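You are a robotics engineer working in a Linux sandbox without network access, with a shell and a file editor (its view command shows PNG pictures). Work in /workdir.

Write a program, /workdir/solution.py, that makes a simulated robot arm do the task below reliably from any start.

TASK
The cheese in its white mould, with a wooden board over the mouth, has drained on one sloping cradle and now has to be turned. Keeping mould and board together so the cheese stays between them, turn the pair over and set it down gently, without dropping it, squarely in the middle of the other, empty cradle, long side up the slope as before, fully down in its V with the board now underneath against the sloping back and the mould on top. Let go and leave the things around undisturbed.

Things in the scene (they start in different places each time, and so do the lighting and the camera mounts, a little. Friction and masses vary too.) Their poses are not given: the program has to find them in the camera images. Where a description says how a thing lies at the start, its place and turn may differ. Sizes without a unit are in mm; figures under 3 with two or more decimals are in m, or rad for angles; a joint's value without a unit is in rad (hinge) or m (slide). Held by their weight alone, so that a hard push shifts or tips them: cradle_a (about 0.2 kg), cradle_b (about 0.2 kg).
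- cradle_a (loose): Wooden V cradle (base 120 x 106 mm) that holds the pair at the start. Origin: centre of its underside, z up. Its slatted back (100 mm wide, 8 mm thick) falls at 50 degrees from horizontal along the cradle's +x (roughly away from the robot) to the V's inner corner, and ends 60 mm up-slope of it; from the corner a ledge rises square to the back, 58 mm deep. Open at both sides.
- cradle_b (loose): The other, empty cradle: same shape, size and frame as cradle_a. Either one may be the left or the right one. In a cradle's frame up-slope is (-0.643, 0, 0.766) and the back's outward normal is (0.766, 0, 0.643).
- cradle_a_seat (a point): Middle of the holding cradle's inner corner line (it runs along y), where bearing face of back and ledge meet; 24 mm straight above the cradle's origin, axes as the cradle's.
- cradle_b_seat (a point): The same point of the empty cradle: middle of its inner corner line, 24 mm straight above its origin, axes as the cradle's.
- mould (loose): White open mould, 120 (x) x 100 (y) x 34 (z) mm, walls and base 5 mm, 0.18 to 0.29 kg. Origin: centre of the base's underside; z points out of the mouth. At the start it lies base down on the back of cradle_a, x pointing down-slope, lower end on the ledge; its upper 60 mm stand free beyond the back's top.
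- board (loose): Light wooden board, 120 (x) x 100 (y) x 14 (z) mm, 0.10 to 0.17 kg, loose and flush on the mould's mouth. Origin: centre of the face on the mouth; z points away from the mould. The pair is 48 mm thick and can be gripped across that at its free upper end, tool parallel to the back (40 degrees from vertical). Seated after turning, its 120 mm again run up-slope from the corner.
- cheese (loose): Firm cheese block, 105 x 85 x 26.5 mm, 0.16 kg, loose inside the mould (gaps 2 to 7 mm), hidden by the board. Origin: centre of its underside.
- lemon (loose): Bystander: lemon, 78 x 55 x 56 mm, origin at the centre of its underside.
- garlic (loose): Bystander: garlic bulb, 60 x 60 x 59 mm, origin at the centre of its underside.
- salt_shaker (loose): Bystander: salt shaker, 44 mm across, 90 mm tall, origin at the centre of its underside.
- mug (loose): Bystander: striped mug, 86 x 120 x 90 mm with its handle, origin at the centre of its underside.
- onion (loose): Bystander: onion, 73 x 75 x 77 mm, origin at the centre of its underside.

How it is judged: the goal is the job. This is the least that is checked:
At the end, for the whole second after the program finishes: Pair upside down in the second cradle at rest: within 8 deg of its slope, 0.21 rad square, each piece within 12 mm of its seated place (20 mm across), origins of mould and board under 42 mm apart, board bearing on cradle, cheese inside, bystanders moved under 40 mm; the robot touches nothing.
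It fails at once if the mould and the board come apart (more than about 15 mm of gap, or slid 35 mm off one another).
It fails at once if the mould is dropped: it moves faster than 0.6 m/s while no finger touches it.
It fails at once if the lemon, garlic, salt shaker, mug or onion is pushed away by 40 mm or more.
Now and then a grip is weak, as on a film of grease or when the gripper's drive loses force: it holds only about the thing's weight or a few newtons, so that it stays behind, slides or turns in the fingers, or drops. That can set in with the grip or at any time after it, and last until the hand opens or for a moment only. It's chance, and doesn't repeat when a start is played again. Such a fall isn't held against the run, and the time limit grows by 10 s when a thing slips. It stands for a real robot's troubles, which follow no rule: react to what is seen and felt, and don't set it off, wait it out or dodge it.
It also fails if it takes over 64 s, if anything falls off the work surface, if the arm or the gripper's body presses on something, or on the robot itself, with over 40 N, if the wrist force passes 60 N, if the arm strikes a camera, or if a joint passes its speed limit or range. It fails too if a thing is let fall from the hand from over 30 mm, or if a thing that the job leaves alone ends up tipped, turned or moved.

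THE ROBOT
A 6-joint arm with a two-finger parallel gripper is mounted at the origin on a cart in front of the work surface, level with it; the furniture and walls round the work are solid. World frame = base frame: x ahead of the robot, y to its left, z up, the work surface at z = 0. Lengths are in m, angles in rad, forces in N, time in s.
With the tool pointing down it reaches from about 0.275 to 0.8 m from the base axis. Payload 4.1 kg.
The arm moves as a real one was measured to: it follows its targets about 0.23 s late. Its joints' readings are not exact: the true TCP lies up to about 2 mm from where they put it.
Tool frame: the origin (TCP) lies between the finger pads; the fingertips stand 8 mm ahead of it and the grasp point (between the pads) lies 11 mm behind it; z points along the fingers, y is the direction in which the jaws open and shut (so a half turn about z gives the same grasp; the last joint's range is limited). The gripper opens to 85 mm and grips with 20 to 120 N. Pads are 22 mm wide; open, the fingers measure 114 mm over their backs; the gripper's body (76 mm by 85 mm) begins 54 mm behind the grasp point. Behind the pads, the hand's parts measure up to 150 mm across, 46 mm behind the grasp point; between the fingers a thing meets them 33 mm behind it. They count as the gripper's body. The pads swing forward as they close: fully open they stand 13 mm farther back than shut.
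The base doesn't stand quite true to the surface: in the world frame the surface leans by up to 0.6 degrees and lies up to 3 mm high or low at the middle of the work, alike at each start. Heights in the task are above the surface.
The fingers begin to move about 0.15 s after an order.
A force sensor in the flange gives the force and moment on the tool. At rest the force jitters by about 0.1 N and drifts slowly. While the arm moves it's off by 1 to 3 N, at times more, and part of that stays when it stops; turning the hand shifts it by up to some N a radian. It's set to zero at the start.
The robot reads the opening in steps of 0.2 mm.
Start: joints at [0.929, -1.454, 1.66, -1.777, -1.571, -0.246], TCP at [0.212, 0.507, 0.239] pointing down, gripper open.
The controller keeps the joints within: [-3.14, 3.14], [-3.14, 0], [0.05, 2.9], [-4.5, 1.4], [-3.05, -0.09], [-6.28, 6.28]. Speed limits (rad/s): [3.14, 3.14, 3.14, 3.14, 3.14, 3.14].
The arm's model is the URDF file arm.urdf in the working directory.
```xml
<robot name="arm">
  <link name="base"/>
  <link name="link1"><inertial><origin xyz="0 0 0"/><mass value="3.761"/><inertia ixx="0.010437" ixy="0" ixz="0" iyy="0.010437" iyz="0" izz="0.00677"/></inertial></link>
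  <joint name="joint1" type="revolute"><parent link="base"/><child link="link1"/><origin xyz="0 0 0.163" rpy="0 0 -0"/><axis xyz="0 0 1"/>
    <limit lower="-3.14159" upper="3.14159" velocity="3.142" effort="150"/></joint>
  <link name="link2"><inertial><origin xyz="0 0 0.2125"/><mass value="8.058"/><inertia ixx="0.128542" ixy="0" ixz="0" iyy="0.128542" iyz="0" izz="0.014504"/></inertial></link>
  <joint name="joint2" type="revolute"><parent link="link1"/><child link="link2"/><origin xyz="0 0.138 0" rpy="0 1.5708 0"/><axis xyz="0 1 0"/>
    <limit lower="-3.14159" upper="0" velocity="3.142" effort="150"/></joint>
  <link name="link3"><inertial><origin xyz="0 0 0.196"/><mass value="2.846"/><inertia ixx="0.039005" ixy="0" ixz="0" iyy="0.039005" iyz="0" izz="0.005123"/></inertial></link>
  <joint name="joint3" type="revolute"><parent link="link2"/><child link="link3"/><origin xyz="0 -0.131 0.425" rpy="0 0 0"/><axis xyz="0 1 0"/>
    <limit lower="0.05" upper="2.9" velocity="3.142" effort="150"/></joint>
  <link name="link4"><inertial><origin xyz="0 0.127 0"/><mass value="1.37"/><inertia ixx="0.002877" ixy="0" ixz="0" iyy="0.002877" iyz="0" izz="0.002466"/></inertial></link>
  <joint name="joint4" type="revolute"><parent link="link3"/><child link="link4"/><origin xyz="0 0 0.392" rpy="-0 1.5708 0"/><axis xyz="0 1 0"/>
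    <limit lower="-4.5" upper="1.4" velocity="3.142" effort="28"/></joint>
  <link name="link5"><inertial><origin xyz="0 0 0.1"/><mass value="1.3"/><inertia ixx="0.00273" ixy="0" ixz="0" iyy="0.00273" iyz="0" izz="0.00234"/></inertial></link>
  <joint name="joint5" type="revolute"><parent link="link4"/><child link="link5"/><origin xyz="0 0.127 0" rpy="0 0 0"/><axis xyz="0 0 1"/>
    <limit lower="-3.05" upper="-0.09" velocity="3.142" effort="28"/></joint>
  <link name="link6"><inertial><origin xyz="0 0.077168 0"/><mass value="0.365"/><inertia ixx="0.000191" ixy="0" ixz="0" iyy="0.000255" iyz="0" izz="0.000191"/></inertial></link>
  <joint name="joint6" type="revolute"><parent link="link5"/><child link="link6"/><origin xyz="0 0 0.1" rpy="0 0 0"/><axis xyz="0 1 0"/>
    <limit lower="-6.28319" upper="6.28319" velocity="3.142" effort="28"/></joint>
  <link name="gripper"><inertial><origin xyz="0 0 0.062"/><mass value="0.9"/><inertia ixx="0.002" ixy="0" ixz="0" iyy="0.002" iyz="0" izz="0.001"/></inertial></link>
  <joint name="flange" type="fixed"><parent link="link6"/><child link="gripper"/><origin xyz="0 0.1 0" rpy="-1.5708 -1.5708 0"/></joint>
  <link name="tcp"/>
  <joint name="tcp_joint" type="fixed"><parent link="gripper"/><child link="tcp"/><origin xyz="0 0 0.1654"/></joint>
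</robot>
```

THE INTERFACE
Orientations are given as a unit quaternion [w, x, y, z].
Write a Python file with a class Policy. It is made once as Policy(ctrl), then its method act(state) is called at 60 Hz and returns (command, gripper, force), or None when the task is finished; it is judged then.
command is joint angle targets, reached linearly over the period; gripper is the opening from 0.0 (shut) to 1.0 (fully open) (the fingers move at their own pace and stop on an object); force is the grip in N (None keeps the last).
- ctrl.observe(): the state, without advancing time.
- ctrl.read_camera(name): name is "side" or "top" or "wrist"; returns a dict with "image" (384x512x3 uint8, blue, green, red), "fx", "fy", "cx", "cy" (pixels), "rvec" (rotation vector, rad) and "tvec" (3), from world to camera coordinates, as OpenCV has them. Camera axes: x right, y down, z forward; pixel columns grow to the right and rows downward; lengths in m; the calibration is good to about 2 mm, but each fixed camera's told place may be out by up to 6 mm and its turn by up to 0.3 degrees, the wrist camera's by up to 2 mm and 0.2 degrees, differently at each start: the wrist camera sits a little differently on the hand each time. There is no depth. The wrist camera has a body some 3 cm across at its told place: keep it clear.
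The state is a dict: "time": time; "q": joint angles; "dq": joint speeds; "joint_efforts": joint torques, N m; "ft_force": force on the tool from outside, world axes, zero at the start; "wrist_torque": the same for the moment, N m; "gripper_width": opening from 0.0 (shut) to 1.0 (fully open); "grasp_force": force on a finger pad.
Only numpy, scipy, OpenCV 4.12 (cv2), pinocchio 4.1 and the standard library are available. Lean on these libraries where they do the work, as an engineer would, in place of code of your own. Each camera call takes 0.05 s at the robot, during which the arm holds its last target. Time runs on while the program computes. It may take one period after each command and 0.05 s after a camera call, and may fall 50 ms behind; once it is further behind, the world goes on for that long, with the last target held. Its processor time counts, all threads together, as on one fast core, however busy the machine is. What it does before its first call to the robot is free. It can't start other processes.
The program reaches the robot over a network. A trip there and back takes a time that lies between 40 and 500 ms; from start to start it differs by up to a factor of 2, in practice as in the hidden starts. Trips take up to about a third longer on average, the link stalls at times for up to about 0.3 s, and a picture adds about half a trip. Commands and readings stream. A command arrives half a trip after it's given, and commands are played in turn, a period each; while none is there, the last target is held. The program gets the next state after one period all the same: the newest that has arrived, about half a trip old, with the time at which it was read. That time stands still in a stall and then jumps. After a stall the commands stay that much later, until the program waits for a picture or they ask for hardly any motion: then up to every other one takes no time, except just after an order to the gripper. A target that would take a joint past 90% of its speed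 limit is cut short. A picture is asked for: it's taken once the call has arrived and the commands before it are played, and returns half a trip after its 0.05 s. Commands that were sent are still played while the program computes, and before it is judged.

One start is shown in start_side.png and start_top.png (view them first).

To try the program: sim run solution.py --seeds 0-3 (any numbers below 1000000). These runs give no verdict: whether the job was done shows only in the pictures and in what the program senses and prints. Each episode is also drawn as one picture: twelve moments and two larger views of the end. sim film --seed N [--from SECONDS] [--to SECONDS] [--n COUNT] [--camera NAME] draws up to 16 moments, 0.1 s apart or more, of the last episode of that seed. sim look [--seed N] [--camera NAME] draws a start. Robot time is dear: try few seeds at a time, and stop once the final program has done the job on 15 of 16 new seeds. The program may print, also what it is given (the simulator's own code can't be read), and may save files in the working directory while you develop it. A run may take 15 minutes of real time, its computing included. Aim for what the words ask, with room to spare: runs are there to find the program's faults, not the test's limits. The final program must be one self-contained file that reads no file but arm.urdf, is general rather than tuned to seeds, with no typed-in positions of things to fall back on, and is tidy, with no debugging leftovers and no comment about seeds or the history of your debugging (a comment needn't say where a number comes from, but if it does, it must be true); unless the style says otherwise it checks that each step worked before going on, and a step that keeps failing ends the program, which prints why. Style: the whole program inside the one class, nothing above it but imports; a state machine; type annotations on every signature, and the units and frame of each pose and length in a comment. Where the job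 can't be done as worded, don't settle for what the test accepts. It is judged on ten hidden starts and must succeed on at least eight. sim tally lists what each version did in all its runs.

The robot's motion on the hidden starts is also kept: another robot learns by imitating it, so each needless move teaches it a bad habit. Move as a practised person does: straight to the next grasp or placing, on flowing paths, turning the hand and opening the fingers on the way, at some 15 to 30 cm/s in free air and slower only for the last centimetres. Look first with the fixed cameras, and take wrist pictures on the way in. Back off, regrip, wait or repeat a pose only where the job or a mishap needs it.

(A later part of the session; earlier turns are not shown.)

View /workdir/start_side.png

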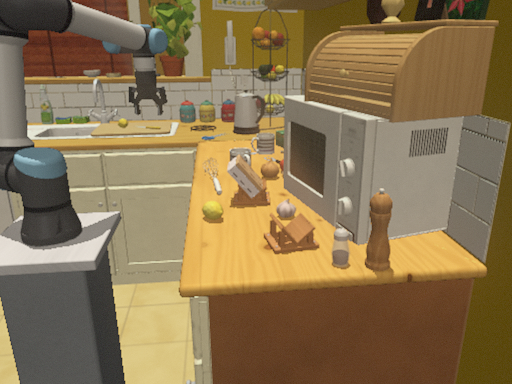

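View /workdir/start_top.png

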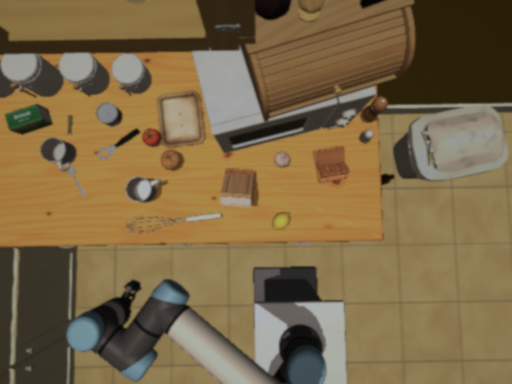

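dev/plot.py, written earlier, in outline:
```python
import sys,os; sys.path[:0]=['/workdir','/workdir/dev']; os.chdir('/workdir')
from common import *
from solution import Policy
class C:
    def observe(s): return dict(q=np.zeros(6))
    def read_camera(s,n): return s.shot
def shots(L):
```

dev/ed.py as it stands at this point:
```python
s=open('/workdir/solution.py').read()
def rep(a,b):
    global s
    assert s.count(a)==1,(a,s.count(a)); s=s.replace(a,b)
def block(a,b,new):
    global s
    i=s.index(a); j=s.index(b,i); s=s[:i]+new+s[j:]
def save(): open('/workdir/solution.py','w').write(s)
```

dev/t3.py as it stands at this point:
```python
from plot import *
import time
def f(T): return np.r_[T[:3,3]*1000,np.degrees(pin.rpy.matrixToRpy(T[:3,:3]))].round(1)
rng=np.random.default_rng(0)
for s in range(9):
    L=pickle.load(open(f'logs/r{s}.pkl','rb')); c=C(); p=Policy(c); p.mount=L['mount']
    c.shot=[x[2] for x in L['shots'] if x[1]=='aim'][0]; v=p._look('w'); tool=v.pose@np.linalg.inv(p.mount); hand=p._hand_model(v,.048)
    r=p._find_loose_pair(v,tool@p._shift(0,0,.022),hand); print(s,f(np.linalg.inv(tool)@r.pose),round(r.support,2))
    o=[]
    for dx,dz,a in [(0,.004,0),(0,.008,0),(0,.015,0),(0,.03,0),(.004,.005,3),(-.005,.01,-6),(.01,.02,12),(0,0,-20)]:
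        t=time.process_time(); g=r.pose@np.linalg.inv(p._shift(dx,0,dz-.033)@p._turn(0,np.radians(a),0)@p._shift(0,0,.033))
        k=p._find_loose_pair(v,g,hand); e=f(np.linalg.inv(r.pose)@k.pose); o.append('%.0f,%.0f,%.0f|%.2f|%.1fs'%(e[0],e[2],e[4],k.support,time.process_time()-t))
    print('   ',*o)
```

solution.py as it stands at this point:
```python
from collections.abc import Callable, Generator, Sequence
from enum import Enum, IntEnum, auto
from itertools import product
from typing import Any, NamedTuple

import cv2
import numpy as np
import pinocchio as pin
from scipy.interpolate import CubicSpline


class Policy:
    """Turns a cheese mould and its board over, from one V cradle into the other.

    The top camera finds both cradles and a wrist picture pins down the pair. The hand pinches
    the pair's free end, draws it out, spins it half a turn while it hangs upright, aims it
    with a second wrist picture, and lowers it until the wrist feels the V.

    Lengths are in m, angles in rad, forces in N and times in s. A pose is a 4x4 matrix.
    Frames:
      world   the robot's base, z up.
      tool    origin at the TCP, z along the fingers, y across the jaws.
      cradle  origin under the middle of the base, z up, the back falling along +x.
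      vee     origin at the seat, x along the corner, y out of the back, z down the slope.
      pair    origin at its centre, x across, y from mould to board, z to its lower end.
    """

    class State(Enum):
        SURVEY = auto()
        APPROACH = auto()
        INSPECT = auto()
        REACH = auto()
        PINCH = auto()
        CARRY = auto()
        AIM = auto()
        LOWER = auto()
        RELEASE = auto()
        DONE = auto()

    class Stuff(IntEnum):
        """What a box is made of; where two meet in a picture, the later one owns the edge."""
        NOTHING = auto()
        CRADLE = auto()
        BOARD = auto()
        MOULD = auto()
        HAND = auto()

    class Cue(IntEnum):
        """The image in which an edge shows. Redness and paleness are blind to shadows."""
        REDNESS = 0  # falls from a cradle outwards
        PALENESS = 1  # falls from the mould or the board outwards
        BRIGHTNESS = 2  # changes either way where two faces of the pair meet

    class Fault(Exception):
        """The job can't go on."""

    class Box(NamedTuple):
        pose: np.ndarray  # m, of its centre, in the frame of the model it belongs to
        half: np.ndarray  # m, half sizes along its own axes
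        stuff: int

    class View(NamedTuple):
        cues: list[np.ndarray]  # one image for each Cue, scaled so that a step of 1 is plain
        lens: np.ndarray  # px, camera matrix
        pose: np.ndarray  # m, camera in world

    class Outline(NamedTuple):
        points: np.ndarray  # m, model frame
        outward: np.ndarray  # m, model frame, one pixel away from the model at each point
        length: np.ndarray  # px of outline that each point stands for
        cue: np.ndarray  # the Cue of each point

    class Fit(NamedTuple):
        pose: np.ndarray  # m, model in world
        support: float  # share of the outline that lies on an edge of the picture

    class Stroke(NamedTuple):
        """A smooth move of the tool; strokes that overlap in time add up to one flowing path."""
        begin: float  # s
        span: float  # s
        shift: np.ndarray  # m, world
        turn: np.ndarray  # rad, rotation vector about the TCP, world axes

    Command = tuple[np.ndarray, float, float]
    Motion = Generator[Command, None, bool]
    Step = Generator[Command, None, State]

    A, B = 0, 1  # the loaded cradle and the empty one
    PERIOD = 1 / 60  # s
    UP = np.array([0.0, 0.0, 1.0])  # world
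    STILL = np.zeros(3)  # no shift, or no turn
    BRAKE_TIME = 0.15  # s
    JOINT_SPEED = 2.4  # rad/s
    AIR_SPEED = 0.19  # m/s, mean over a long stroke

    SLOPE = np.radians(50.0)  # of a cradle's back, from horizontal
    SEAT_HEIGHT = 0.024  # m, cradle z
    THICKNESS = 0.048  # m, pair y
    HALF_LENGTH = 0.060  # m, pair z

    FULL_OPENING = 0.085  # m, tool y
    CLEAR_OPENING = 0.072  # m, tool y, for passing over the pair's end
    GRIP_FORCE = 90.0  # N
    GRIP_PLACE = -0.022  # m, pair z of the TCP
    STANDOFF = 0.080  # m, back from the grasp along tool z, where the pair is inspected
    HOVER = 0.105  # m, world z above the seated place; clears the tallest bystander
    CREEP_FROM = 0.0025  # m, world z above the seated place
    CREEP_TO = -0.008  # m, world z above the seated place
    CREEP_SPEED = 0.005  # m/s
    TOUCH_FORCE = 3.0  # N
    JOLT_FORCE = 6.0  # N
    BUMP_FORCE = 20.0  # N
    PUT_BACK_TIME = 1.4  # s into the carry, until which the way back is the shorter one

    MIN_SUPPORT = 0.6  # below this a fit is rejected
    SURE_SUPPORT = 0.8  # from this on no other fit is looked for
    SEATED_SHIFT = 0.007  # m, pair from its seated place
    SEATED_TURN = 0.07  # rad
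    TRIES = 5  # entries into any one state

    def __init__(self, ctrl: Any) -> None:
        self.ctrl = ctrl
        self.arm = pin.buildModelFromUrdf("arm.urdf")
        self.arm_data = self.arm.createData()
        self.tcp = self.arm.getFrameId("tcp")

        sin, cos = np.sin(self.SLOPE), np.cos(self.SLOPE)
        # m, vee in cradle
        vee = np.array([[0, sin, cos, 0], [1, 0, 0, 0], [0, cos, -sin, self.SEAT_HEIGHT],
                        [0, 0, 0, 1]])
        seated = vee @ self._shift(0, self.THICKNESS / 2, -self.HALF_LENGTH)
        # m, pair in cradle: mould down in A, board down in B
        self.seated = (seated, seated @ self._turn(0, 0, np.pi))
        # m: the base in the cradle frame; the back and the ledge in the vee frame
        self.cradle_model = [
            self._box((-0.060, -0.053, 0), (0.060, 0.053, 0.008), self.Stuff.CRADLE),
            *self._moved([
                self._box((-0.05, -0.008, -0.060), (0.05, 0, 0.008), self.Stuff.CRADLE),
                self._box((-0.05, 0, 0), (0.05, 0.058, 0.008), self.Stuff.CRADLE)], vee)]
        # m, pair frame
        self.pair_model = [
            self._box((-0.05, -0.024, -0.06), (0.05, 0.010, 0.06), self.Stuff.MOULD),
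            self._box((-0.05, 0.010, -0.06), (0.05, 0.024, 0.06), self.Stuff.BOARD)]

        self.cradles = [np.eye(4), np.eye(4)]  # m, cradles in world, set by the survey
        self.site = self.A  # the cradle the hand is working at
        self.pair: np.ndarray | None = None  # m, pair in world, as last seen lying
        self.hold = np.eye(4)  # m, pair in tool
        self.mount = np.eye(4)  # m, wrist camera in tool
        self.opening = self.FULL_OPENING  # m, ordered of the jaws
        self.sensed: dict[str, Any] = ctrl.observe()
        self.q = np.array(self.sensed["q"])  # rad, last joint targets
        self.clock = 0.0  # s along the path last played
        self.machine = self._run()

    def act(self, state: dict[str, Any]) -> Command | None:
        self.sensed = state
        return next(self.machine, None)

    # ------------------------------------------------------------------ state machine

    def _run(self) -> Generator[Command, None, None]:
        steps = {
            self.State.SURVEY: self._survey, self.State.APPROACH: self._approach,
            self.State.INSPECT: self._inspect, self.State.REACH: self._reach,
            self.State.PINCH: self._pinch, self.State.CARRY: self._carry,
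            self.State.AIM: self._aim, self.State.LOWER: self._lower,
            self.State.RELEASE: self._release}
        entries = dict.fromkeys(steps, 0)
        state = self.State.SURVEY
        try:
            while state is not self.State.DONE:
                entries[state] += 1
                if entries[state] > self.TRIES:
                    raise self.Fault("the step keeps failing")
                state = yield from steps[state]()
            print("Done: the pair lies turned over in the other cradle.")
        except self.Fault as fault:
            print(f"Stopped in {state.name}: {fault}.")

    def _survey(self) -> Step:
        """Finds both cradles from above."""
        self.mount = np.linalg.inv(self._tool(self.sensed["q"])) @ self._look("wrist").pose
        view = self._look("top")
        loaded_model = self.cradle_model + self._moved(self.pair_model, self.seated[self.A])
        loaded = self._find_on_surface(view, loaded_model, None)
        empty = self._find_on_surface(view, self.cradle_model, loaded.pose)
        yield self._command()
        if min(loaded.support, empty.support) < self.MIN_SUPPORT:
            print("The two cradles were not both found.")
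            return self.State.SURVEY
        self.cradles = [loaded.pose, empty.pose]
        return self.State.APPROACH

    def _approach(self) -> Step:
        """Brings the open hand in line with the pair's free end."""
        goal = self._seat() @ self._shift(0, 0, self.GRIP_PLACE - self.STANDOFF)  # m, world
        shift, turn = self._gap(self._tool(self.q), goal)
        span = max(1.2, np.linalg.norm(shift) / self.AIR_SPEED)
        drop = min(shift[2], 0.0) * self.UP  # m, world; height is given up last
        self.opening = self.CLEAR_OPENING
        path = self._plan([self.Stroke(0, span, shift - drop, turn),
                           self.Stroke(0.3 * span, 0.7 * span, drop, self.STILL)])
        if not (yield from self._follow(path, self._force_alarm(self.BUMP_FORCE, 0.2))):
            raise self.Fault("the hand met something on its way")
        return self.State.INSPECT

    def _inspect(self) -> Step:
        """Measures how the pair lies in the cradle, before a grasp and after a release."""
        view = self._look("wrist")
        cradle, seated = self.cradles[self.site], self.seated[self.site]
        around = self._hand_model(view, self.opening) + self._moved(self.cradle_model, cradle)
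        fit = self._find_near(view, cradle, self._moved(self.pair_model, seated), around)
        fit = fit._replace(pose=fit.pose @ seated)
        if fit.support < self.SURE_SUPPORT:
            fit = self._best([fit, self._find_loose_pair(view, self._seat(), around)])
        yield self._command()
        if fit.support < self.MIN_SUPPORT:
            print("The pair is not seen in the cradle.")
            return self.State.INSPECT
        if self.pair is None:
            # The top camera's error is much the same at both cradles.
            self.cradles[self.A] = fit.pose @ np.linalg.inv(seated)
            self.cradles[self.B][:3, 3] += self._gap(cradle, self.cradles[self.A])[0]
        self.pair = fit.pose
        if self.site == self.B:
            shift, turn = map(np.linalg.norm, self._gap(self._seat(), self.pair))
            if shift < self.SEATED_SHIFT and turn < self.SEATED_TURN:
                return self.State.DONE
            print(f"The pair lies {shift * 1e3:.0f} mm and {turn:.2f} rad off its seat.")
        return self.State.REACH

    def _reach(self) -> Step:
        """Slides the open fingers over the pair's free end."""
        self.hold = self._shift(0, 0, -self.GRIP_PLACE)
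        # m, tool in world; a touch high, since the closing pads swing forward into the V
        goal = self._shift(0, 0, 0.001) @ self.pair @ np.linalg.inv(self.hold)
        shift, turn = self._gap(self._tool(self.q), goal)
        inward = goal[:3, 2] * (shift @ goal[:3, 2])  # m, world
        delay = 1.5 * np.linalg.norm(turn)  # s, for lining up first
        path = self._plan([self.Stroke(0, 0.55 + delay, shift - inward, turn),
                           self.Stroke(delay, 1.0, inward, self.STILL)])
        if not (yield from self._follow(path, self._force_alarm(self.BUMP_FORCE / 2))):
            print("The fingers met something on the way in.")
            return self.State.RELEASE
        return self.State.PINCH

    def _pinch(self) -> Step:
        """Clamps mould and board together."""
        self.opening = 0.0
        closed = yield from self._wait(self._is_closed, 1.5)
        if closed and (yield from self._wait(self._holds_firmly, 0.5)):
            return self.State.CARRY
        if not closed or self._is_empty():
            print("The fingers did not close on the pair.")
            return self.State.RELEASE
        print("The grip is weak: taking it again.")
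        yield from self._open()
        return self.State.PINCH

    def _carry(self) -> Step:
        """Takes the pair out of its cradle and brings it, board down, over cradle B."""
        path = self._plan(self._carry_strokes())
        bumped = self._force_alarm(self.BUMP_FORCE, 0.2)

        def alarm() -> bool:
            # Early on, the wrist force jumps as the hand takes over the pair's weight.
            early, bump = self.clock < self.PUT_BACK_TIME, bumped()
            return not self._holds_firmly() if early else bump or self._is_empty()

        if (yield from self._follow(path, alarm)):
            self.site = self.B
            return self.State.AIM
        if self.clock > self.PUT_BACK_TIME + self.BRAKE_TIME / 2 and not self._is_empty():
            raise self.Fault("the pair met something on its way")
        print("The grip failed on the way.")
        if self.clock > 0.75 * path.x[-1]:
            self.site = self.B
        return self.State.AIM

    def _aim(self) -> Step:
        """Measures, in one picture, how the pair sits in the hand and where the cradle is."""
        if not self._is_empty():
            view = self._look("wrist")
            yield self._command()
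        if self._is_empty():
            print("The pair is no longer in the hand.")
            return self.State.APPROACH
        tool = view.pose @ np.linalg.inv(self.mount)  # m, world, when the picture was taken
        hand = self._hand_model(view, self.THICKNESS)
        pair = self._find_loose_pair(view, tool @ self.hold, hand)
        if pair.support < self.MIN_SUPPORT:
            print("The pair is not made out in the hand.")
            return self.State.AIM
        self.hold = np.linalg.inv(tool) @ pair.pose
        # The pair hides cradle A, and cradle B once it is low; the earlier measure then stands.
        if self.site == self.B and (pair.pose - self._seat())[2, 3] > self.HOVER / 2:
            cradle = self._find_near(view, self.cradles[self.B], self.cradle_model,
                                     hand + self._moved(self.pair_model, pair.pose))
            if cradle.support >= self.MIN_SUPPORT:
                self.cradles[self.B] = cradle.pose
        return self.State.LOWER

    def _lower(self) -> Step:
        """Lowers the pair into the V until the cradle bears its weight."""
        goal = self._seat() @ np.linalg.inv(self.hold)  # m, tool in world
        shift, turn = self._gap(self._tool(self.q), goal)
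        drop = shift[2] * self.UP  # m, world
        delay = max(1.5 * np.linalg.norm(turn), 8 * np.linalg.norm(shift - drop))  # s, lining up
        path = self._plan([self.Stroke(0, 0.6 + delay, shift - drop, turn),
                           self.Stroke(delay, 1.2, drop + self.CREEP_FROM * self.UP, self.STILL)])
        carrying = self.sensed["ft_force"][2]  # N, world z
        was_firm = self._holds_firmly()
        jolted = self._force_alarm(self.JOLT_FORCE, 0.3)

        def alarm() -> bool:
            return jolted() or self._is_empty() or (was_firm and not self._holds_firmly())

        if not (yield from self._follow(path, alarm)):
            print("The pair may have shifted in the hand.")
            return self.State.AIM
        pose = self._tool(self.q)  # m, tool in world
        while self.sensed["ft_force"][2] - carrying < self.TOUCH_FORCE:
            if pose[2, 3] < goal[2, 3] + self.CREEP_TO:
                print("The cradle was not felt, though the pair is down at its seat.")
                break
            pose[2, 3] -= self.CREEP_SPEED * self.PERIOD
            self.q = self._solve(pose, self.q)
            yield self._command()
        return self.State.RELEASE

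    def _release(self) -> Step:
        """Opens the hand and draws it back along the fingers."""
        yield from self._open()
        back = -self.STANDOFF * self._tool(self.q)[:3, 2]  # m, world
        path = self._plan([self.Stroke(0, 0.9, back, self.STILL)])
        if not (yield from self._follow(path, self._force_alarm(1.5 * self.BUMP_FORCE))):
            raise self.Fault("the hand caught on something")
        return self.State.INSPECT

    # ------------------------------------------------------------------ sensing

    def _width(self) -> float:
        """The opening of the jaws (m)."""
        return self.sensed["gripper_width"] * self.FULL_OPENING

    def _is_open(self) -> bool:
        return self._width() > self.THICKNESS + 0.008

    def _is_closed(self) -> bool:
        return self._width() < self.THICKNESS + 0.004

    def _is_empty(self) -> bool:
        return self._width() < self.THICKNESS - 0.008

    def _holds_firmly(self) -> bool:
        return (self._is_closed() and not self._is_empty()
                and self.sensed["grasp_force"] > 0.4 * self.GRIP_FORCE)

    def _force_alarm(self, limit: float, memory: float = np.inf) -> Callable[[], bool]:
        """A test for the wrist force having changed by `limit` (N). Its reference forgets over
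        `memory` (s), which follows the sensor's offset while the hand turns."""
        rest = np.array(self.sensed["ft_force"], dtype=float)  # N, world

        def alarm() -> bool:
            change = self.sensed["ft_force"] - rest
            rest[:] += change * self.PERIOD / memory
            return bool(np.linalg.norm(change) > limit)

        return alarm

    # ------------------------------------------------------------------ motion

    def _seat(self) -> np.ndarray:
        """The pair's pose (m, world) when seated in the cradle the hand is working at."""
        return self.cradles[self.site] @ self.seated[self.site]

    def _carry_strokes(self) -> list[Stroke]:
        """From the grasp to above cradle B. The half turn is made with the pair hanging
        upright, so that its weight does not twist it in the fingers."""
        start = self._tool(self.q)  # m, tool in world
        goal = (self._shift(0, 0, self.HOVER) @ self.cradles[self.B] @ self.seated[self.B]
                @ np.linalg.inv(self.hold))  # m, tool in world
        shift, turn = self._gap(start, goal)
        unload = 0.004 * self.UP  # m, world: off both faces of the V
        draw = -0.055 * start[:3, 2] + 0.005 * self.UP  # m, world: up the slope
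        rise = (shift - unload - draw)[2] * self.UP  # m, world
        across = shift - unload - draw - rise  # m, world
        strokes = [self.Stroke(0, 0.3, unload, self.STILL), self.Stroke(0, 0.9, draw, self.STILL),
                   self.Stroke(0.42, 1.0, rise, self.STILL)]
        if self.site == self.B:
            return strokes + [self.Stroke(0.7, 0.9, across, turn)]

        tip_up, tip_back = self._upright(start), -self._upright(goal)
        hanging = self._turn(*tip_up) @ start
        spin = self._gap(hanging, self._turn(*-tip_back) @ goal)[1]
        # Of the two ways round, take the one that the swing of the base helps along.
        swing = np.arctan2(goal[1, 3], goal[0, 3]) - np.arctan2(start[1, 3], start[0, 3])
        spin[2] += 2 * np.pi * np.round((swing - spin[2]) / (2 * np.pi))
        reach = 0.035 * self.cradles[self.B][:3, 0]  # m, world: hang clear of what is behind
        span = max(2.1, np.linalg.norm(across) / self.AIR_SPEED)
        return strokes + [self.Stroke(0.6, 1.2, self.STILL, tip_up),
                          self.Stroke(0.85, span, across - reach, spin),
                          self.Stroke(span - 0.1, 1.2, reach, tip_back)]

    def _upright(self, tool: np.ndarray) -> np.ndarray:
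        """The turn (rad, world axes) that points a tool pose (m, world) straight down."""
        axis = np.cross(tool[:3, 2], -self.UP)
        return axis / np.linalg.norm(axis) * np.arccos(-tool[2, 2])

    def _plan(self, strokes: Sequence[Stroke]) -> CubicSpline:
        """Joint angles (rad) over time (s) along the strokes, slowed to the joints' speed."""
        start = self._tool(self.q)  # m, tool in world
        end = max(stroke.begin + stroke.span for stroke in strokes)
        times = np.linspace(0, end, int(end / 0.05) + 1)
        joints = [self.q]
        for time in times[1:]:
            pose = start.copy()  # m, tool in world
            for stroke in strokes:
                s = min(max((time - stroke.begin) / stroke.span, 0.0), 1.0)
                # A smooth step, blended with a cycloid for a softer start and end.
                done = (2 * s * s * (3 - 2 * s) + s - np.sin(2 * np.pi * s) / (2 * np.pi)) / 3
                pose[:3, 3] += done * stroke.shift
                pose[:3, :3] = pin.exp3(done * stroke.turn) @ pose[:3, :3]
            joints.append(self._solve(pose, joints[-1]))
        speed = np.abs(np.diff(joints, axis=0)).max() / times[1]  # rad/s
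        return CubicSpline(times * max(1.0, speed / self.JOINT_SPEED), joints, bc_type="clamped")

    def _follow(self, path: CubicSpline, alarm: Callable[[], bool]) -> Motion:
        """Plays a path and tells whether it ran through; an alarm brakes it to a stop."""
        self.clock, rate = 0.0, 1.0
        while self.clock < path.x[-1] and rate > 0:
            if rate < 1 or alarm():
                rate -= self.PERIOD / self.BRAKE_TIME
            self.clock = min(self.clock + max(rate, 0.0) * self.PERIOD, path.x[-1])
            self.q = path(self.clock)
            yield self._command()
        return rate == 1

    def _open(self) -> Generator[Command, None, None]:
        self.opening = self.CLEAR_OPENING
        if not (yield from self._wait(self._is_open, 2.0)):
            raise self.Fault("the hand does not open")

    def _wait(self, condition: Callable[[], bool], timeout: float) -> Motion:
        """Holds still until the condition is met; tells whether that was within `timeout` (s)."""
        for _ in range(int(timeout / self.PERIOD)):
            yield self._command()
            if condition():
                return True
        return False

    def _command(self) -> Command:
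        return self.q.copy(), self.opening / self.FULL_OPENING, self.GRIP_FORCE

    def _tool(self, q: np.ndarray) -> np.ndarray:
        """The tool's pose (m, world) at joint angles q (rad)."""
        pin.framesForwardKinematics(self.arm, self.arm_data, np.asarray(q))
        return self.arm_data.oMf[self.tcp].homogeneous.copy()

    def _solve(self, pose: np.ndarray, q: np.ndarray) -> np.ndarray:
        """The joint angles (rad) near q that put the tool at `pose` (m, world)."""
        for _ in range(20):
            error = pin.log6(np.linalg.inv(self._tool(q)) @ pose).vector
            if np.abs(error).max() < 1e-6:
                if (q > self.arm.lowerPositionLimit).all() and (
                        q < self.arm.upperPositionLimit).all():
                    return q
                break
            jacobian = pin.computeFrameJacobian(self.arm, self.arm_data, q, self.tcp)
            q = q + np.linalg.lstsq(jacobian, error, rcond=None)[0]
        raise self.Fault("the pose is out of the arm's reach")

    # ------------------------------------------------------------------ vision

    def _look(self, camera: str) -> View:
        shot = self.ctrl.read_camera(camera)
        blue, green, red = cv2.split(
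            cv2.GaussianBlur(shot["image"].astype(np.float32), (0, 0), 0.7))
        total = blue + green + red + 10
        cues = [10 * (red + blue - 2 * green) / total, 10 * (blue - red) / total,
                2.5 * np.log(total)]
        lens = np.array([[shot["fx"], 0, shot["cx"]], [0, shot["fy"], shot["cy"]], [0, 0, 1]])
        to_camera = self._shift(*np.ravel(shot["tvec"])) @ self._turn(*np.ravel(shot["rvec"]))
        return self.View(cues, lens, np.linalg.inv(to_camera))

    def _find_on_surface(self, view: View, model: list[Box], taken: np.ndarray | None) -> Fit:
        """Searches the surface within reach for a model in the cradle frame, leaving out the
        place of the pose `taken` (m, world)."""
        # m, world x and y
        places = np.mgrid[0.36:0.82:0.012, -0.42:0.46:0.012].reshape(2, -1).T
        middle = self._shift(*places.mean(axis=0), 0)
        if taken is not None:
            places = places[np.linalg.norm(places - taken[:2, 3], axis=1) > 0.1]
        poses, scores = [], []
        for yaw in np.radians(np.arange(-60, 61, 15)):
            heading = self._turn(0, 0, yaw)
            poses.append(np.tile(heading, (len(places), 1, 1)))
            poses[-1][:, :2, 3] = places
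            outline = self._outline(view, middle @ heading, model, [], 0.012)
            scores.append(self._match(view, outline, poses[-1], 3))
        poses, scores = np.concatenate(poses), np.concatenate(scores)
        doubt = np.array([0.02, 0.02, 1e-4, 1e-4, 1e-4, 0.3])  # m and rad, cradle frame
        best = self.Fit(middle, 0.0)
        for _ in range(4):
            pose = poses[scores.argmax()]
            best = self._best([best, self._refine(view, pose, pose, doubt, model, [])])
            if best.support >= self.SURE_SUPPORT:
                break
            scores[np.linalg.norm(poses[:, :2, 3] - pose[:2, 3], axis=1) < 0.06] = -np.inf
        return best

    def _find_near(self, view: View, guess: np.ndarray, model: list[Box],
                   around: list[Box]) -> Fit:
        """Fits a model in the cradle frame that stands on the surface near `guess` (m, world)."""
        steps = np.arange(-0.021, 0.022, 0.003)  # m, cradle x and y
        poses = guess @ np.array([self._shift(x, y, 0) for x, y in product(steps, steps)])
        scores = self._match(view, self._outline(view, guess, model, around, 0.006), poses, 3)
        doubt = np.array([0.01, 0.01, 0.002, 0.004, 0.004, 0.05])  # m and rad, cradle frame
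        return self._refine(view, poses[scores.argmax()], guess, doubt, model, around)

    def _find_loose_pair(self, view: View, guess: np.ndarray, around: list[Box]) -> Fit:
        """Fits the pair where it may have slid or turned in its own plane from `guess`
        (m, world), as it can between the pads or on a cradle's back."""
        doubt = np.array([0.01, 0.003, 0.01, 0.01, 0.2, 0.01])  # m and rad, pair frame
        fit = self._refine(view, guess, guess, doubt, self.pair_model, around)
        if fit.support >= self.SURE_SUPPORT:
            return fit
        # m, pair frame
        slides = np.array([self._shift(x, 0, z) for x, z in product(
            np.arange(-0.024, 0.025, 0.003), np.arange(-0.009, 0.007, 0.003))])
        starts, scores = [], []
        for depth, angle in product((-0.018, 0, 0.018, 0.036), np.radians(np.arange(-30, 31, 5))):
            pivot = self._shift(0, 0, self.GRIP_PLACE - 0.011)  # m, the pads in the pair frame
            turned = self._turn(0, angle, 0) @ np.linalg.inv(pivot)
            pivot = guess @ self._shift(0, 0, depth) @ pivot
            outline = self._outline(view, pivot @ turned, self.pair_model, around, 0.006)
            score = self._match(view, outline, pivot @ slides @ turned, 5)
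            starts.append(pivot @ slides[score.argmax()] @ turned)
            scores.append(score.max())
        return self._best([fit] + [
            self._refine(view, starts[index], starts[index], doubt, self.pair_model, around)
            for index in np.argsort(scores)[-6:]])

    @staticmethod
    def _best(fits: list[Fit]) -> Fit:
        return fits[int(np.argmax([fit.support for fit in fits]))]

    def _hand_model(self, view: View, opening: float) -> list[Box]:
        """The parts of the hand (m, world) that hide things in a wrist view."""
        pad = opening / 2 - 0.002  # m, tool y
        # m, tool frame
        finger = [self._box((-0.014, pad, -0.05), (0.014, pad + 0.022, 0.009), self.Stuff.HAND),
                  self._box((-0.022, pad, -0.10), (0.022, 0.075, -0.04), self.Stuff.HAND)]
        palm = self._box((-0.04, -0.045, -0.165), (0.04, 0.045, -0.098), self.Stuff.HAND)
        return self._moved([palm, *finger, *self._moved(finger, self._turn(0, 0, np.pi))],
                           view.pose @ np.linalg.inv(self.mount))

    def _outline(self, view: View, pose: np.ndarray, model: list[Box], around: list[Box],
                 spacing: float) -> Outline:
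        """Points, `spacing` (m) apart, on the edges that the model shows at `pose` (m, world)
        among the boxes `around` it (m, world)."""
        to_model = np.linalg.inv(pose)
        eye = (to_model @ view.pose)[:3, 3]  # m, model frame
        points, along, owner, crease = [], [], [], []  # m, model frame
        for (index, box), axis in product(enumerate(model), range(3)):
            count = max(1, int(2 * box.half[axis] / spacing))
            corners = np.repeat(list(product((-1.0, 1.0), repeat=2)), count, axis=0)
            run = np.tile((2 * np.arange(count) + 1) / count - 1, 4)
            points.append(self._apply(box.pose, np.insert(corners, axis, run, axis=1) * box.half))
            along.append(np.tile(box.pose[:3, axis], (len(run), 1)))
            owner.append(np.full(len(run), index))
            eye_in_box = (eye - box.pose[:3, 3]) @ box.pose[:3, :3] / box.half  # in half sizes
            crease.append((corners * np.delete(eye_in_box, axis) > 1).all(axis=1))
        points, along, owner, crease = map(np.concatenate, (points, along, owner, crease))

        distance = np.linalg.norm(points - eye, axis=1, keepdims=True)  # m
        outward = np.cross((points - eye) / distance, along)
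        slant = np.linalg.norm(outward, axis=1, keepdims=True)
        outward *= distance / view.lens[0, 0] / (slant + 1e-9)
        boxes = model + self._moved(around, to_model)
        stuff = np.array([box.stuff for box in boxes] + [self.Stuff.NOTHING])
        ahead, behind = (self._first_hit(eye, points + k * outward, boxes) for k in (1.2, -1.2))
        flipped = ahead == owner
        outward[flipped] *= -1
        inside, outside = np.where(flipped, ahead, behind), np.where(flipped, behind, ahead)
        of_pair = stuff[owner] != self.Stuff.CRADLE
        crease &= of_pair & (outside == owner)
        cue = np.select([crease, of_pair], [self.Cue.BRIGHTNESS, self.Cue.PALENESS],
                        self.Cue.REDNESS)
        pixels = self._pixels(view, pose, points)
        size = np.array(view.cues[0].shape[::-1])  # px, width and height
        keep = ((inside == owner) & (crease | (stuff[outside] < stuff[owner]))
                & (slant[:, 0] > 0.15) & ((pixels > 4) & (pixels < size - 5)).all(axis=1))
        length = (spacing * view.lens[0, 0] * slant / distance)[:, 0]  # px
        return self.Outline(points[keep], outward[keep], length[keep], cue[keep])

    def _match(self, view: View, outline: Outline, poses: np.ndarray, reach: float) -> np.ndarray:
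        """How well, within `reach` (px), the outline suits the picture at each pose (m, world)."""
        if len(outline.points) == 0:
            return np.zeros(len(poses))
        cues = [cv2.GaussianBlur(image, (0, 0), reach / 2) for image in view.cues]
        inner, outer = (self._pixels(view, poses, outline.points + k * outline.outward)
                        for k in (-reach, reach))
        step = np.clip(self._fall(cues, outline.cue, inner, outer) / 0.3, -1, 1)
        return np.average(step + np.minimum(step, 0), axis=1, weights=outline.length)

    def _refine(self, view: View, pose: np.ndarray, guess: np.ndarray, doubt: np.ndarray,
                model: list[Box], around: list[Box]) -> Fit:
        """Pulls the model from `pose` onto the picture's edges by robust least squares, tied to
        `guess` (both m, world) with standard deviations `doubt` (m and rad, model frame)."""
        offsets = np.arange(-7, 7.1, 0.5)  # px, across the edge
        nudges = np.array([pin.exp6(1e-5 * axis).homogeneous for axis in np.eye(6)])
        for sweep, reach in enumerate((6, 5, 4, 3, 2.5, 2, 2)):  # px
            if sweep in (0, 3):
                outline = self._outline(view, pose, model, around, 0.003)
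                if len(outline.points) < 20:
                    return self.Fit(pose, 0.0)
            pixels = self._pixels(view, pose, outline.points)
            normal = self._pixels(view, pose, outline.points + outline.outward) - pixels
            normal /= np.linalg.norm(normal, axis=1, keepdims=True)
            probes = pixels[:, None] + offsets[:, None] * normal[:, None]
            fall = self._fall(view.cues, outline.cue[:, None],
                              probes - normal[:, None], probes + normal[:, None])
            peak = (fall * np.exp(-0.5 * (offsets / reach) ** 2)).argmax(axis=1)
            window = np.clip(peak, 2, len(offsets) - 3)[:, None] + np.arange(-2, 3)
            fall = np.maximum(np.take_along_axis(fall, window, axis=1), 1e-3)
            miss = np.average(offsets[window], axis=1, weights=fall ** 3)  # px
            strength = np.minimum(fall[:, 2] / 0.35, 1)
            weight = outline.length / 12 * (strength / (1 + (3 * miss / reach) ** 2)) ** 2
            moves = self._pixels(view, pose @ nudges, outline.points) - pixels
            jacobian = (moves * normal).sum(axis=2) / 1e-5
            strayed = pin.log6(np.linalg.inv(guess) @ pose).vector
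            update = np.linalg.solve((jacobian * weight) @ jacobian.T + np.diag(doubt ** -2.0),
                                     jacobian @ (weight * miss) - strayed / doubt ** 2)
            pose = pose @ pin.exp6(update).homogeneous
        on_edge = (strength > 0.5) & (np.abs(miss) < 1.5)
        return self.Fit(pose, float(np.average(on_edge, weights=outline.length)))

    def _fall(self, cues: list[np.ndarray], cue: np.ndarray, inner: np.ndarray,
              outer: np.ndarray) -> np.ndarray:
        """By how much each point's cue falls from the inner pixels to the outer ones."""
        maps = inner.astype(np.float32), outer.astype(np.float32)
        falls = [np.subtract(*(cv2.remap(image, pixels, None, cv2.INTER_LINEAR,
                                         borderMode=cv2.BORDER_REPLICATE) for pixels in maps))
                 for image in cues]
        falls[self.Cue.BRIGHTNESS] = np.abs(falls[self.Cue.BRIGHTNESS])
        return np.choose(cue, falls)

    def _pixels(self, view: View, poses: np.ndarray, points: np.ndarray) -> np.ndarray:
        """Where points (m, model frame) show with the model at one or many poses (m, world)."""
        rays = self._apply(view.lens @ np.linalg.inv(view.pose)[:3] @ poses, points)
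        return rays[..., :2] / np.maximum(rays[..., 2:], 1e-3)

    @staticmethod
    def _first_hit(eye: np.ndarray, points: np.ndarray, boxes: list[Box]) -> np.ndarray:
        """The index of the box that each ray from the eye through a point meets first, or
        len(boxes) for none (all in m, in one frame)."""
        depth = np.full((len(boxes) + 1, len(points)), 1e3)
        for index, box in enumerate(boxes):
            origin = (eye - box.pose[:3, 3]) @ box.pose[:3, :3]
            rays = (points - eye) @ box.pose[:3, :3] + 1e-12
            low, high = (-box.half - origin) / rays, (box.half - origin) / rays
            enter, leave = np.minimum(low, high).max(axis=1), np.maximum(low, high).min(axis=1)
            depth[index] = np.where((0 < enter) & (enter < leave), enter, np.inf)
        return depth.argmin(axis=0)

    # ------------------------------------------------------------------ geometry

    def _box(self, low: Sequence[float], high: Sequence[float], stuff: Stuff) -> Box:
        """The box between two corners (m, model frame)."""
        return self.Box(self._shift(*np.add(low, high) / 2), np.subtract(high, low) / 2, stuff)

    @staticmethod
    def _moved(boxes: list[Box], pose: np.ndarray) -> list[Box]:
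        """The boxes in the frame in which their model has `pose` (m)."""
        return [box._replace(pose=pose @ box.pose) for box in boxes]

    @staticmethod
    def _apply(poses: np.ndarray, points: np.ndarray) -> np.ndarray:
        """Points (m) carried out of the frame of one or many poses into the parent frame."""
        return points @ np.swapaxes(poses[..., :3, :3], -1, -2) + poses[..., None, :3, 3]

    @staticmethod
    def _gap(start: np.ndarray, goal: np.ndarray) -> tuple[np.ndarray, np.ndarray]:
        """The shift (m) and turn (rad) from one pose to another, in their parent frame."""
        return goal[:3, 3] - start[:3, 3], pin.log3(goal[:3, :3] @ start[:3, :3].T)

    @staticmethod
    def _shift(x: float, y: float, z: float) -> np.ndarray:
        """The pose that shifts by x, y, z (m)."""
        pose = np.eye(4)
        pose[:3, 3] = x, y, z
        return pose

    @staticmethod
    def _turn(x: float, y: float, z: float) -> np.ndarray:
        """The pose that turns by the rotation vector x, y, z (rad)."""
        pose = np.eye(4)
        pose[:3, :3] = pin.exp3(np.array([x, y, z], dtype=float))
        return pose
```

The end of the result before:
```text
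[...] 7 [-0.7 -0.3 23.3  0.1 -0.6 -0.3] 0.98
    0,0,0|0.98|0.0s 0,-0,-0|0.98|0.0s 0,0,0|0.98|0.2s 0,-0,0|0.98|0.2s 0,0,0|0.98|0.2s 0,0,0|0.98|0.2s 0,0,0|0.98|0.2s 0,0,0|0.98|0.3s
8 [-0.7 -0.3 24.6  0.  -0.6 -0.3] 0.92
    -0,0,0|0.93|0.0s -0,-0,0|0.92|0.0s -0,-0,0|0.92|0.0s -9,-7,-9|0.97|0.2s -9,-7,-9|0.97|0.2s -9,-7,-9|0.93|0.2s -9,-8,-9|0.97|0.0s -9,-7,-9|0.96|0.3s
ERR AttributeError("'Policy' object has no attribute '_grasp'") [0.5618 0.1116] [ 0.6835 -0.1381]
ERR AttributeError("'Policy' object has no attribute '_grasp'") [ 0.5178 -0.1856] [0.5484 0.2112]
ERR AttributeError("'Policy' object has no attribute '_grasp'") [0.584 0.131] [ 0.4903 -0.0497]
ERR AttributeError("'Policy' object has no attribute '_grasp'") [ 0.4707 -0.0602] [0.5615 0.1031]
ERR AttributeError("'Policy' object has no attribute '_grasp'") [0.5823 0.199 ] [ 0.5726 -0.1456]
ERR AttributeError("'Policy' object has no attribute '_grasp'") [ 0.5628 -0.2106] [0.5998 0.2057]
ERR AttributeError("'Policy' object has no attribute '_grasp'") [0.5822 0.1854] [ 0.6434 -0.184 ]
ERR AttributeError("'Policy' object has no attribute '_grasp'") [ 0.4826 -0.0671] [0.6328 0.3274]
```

```bash
cd /workdir/dev; cat > t4.py <<'E'
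from plot import *
ims=[]
for s in (4,8):
    L=pickle.load(open(f'logs/r{s}.pkl','rb')); c=C(); p=Policy(c); p.mount=L['mount']
    c.shot=[x[2] for x in L['shots'] if x[1]=='aim'][0]; v=p._look('w'); tool=v.pose@np.linalg.inv(p.mount); hand=p._hand_model(v,.048)
    r=p._find_loose_pair(v,tool@p._shift(0,0,.022),hand)
    g=r.pose@p._shift(-.009,0,-.008)@p._turn(0,np.radians(-9),0); k=p._find_loose_pair(v,g,hand)
    for T in (r.pose,k.pose):
        im=cv2.resize(c.shot['image'][110:330,120:320],None,fx=2.4,fy=2.4); o=p._outline(v,T,p.pair_model,hand,.003); print(o.length.sum())
        for u,cu in zip(p._pixels(v,T,o.points),o.cue): cv2.circle(im,tuple(((u-(120,110)+.5)*2.4).astype(int)),2,(255,0,0) if cu==1 else (0,0,255),-1)
        ims.append(im)
cv2.imwrite('pics/a.png',np.hstack(ims))
E
python t4.py
```

View /workdir/pics/a.png

```text
477.99015949098356
433.9092477781504
474.0733042691868
432.38394552275315
```

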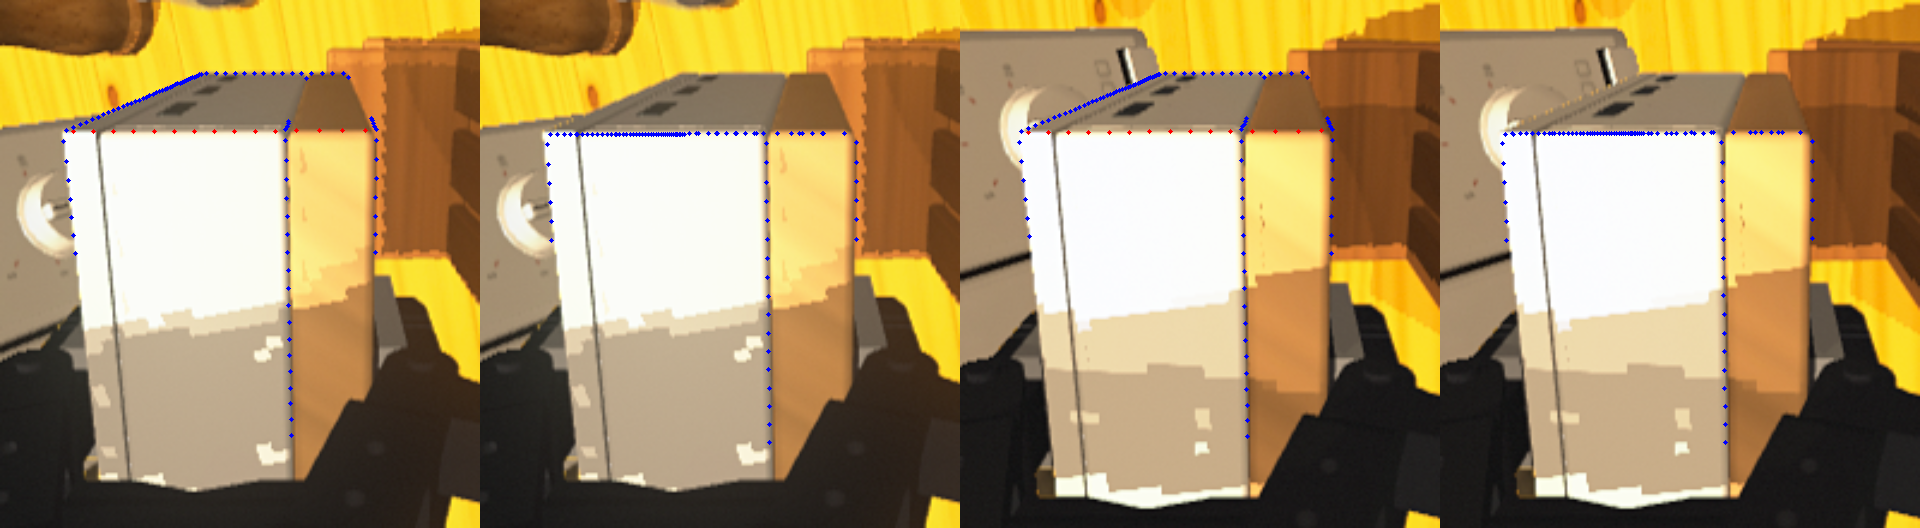

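```bash
cd /workdir/dev; python - <<'E'
from ed import *
rep("points, along, owner, crease = [], [], [], []  # m, model frame","""points, along = [], []  # m, model frame
        owner, fronts = [], []  # each point's box, and how many of its two faces face the eye""")
rep("crease.append((corners * np.delete(eye_in_box, axis) > 1).all(axis=1))","fronts.append((corners * np.delete(eye_in_box, axis) > 1).sum(axis=1))")
rep("points, along, owner, crease = map(np.concatenate, (points, along, owner, crease))","points, along, owner, fronts = map(np.concatenate, (points, along, owner, fronts))")
rep("        crease &= of_pair & (outside == owner)\n","""        crease = of_pair & (fronts == 2) & (outside == owner)
        border = (stuff[outside] < stuff[owner]) & (
            (fronts == 1) | (stuff[outside] == self.Stuff.BOARD))
""")
rep("""(crease | (stuff[outside] < stuff[owner]))
                & (slant[:, 0] > 0.15) & ((pixels""","""(crease | border) & (slant[:, 0] > 0.05)
                & ((pixels""")
rep("        support: float  # share of the outline that lies on an edge of the picture\n","""        support: float = 0.0  # share of the outline that lies on an edge of the picture
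        evidence: float = 0.0  # px of outline that do so, less those that don't
""")
rep("self.Fit(middle, 0.0)","self.Fit(middle)"); rep("self.Fit(pose, 0.0)","self.Fit(pose)")
rep("""        on_edge = (strength > 0.5) & (np.abs(miss) < 1.5)
        return self.Fit(pose, float(np.average(on_edge, weights=outline.length)))""","""        support = np.average((strength > 0.5) & (np.abs(miss) < 1.5), weights=outline.length)
        return self.Fit(pose, support, (2 * support - 1) * outline.length.sum())""")
rep("[fit.support for fit in fits]","[fit.evidence for fit in fits]")
rep("""        if fit.support >= self.SURE_SUPPORT:
            return fit
""","""        shift, turn = map(np.linalg.norm, self._gap(guess, fit.pose))
        if fit.support >= self.SURE_SUPPORT and shift < 0.006 and turn < 0.04:
            return fit
""")
rep("SURE_SUPPORT = 0.8 ","SURE_SUPPORT = 0.85 ")
save()
E
sed -i 's/for (T,q),k/for (T,q,*_),k/' plot.py
sed -i 's/p._grasp()/p._reach()/; s/qc=\[c/qc=[c/' paths.py
OMP_NUM_THREADS=1 python t3.py; cd ..; python dev/paths.py | cut -c1-170 | head -8
cat > dev/t5.py <<'E'
from plot import *
import time
def f(T): return np.r_[T[:3,3]*1000,np.degrees(pin.rpy.matrixToRpy(T[:3,:3]))[2]].round(1)
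for fn in sorted(glob.glob('data/s0*')):
    d=pickle.load(open(fn,'rb')); c=C(); p=Policy(c); c.shot=d['top']; v=p._look('t'); t=time.process_time()
    a=p._find_on_surface(v,p.cradle_model+p._moved(p.pair_model,p.seated[0]),None); b=p._find_on_surface(v,p.cradle_model,a.pose)
    print(fn,f(a.pose),'%.2f'%a.support,f(b.pose),'%.2f %.2fs'%(b.support,time.process_time()-t))
E
cd dev; python t5.py
```

```text
0 [-1.3  1.1 24.   0.1 -1.  -0.2] 0.93
    0,-0,0|0.94|0.0s -0,0,0|0.95|0.3s -0,0,0|0.94|0.3s -0,0,0|0.94|0.2s -4,-2,-4|0.79|0.2s 0,-0,0|0.94|0.2s -10,-7,-10|0.89|0.2s -0,0,0|0.94|0.3s
1 [-0.3 -0.9 24.5  0.1 -0.6 -0.2] 0.93
    -0,0,-0|0.92|0.0s -0,-0,-0|0.92|0.2s -0,-0,-0|0.94|0.2s -0,-0,-0|0.92|0.3s -9,-7,-9|0.91|0.2s -0,0,-0|0.92|0.2s -9,-6,-9|0.91|0.2s -0,0,-0|0.92|0.3s
2 [-0.7  0.3 25.5  0.2 -0.4 -0. ] 0.96
    -0,0,-0|0.95|0.0s -0,0,-0|0.95|0.2s -0,-0,-0|0.96|0.2s -0,-0,-0|0.95|0.2s -0,0,0|0.93|0.3s -0,0,-0|0.95|0.3s -0,-0,-0|0.95|0.3s 0,-0,-0|0.96|0.3s
3 [-0.4  0.6 23.5 -0.  -0.4 -0.2] 0.94
    -0,-0,-0|0.94|0.0s -0,0,-0|0.94|0.2s -0,-0,-0|0.93|0.2s -0,0,-0|0.94|0.3s -10,-8,-10|0.97|0.2s -0,0,0|0.94|0.3s -10,-8,-10|0.97|0.2s -0,0,0|0.94|0.3s
4 [-0.7  0.2 24.9  0.1 -0.6 -0.2] 0.96
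    -0,0,0|0.95|0.0s -0,0,0|0.95|0.3s -0,0,0|0.95|0.2s -0,0,0|0.95|0.2s -0,0,0|0.95|0.2s -0,0,0|0.95|0.2s -0,0,0|0.95|0.2s -0,0,0|0.95|0.3s
5 [-1.1  0.9 23.4  0.  -0.8 -0.1] 0.96
    -0,-0,-0|0.96|0.0s -0,0,-0|0.97|0.2s -0,0,-0|0.97|0.2s -0,0,-0|0.97|0.2s -9,-7,-9|0.92|0.2s -0,0,0|0.96|0.2s -9,-7,-9|0.94|0.2s -0,0,-0|0.95|0.2s
6 [-0.7  0.7 24.   0.2 -0.5 -0.2] 0.97
    0,-0,-0|0.96|0.0s 0,-0,-0|0.96|0.2s 0,-0,-0|0.96|0.2s 0,-0,-0|0.96|0.2s 0,0,-0|0.96|0.2s 0,-0,-0|0.96|0.2s 0,-0,-0|0.96|0.2s 0,0,-0|0.96|0.2s
7 [-0.8 -0.3 23.3  0.1 -0.6 -0.3] 0.96
    0,0,-0|0.95|0.0s 0,0,0|0.95|0.2s 0,0,0|0.95|0.2s 0,0,0|0.95|0.2s -4,-3,-4|0.79|0.2s -0,0,0|0.94|0.2s 0,0,-0|0.95|0.2s 0,0,0|0.95|0.2s
8 [-0.7 -0.3 24.6 -0.  -0.6 -0.2] 0.91
    -0,-0,0|0.91|0.0s -0,-0,-0|0.90|0.2s -9,-7,-9|0.96|0.2s -9,-7,-9|0.96|0.2s -9,-7,-9|0.96|0.2s -0,0,0|0.91|0.2s -9,-7,-9|0.92|0.2s -2,18,1|0.83|0.2s
The cradle was not felt, though the pair is down at its seat.
[0.5617 0.1115] [ 0.6835 -0.1376] T 2.3 3.2 q3max 2.29 q5 -2.04 -1.06 q6 -1.0 0.9 dq [0.6 0.4 0.8 1.5 0.7 1.6] v 0.32 low@lat>10mm 0.111 twist 0.06
The cradle was not felt, though the pair is down at its seat.
[ 0.5178 -0.1854] [0.5478 0.211 ] T 3.7 3.2 q3max 2.57 q5 -1.79 -1.06 q6 -4.5 -0.2 dq [1.2 0.6 0.9 1.5 0.6 1.8] v 0.32 low@lat>10mm 0.108 twist 0.08
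The cradle was not felt, though the pair is down at its seat.
[0.5838 0.1308] [ 0.49   -0.0493] T 2.3 3.2 q3max 2.69 q5 -2.18 -1.48 q6 -0.7 1.5 dq [0.6 0.8 0.7 1.4 0.8 1.8] v 0.32 low@lat>10mm 0.111 twist 0.07
The cradle was not felt, though the pair is down at its seat.
[ 0.4709 -0.0595] [0.5609 0.1034] T 3.2 3.2 q3max 2.70 q5 -1.79 -0.97 q6 -4.5 -0.2 dq [1.5 0.8 0.9 1.4 0.8 1.9] v 0.32 low@lat>10mm 0.112 twist 0.07
data/s000.pkl [561.7 111.5   0.  -28.7] 1.00 [ 683.5 -137.6   -0.     9.7] 0.99 0.40s
data/s001.pkl [ 517.8 -185.4    0.    -6.7] 0.89 [547.8 211.   -0.   -3.4] 0.99 0.39s
data/s002.pkl [583.8 130.8  -0.  -41.7] 0.96 [490.  -49.3  -0.  -18. ] 0.98 0.38s
data/s003.pkl [470.9 -59.5  -0.    5.4] 0.94 [560.9 103.4  -0.  -13.9] 0.97 0.38s
data/s004.pkl [582.3 198.9   0.    1.5] 0.87 [ 572.6 -145.9   -0.   -13.2] 1.00 0.37s
data/s005.pkl [ 561.8 -210.1    0.   -35.7] 0.86 [599.7 205.1  -0.  -18.5] 0.98 0.39s
data/s006.pkl [582.1 185.6   0.   -4.8] 0.89 [ 643.  -183.4   -0.    -6.6] 0.92 0.38s
data/s007.pkl [482.5 -67.1   0.  -11.7] 0.98 [632.6 326.4  -0.   12.9] 1.00 0.38s
data/s008.pkl [568.2 239.9   0.    5. ] 0.95 [ 613.8 -131.9   -0.    -5.5] 1.00 0.38s
data/s009.pkl [ 631.5 -128.6   -0.    -9.3] 0.88 [501.3 126.9  -0.   16.5] 1.00 0.38s
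data/s010.pkl [615.7 214.2   0.   -1.8] 0.92 [ 673.2 -213.1   -0.    12.9] 0.98 0.38s
data/s011.pkl [443.8 149.5   0.   -0.5] 0.99 [ 516.1 -115.6   -0.   -15.1] 0.92 0.38s
data/s012.pkl [ 630.2 -152.7    0.    -8.1] 0.89 [560.9 247.   -0.  -15.8] 1.00 0.36s
data/s013.pkl [512.8 -55.6   0.   -2.2] 0.89 [568.5 169.   -0.  -20.4] 0.97 0.36s
data/s014.pkl [ 680.  -134.5   -0.    -7.1] 0.96 [566.8 207.7  -0.    9.4] 0.98 0.38s
data/s015.pkl [577.7 219.    0.  -35.9] 0.79 [ 538.1 -221.2   -0.    -6.8] 1.00 0.41s
data/s016.pkl [ 665.9 -161.3    0.    -7.8] 0.89 [518.9 143.1   0.   14.4] 1.00 0.35s
data/s017.pkl [526.4 148.9   0.   -1.5] 0.88 [581.  -93.3   0.    4.2] 0.87 0.36s
```

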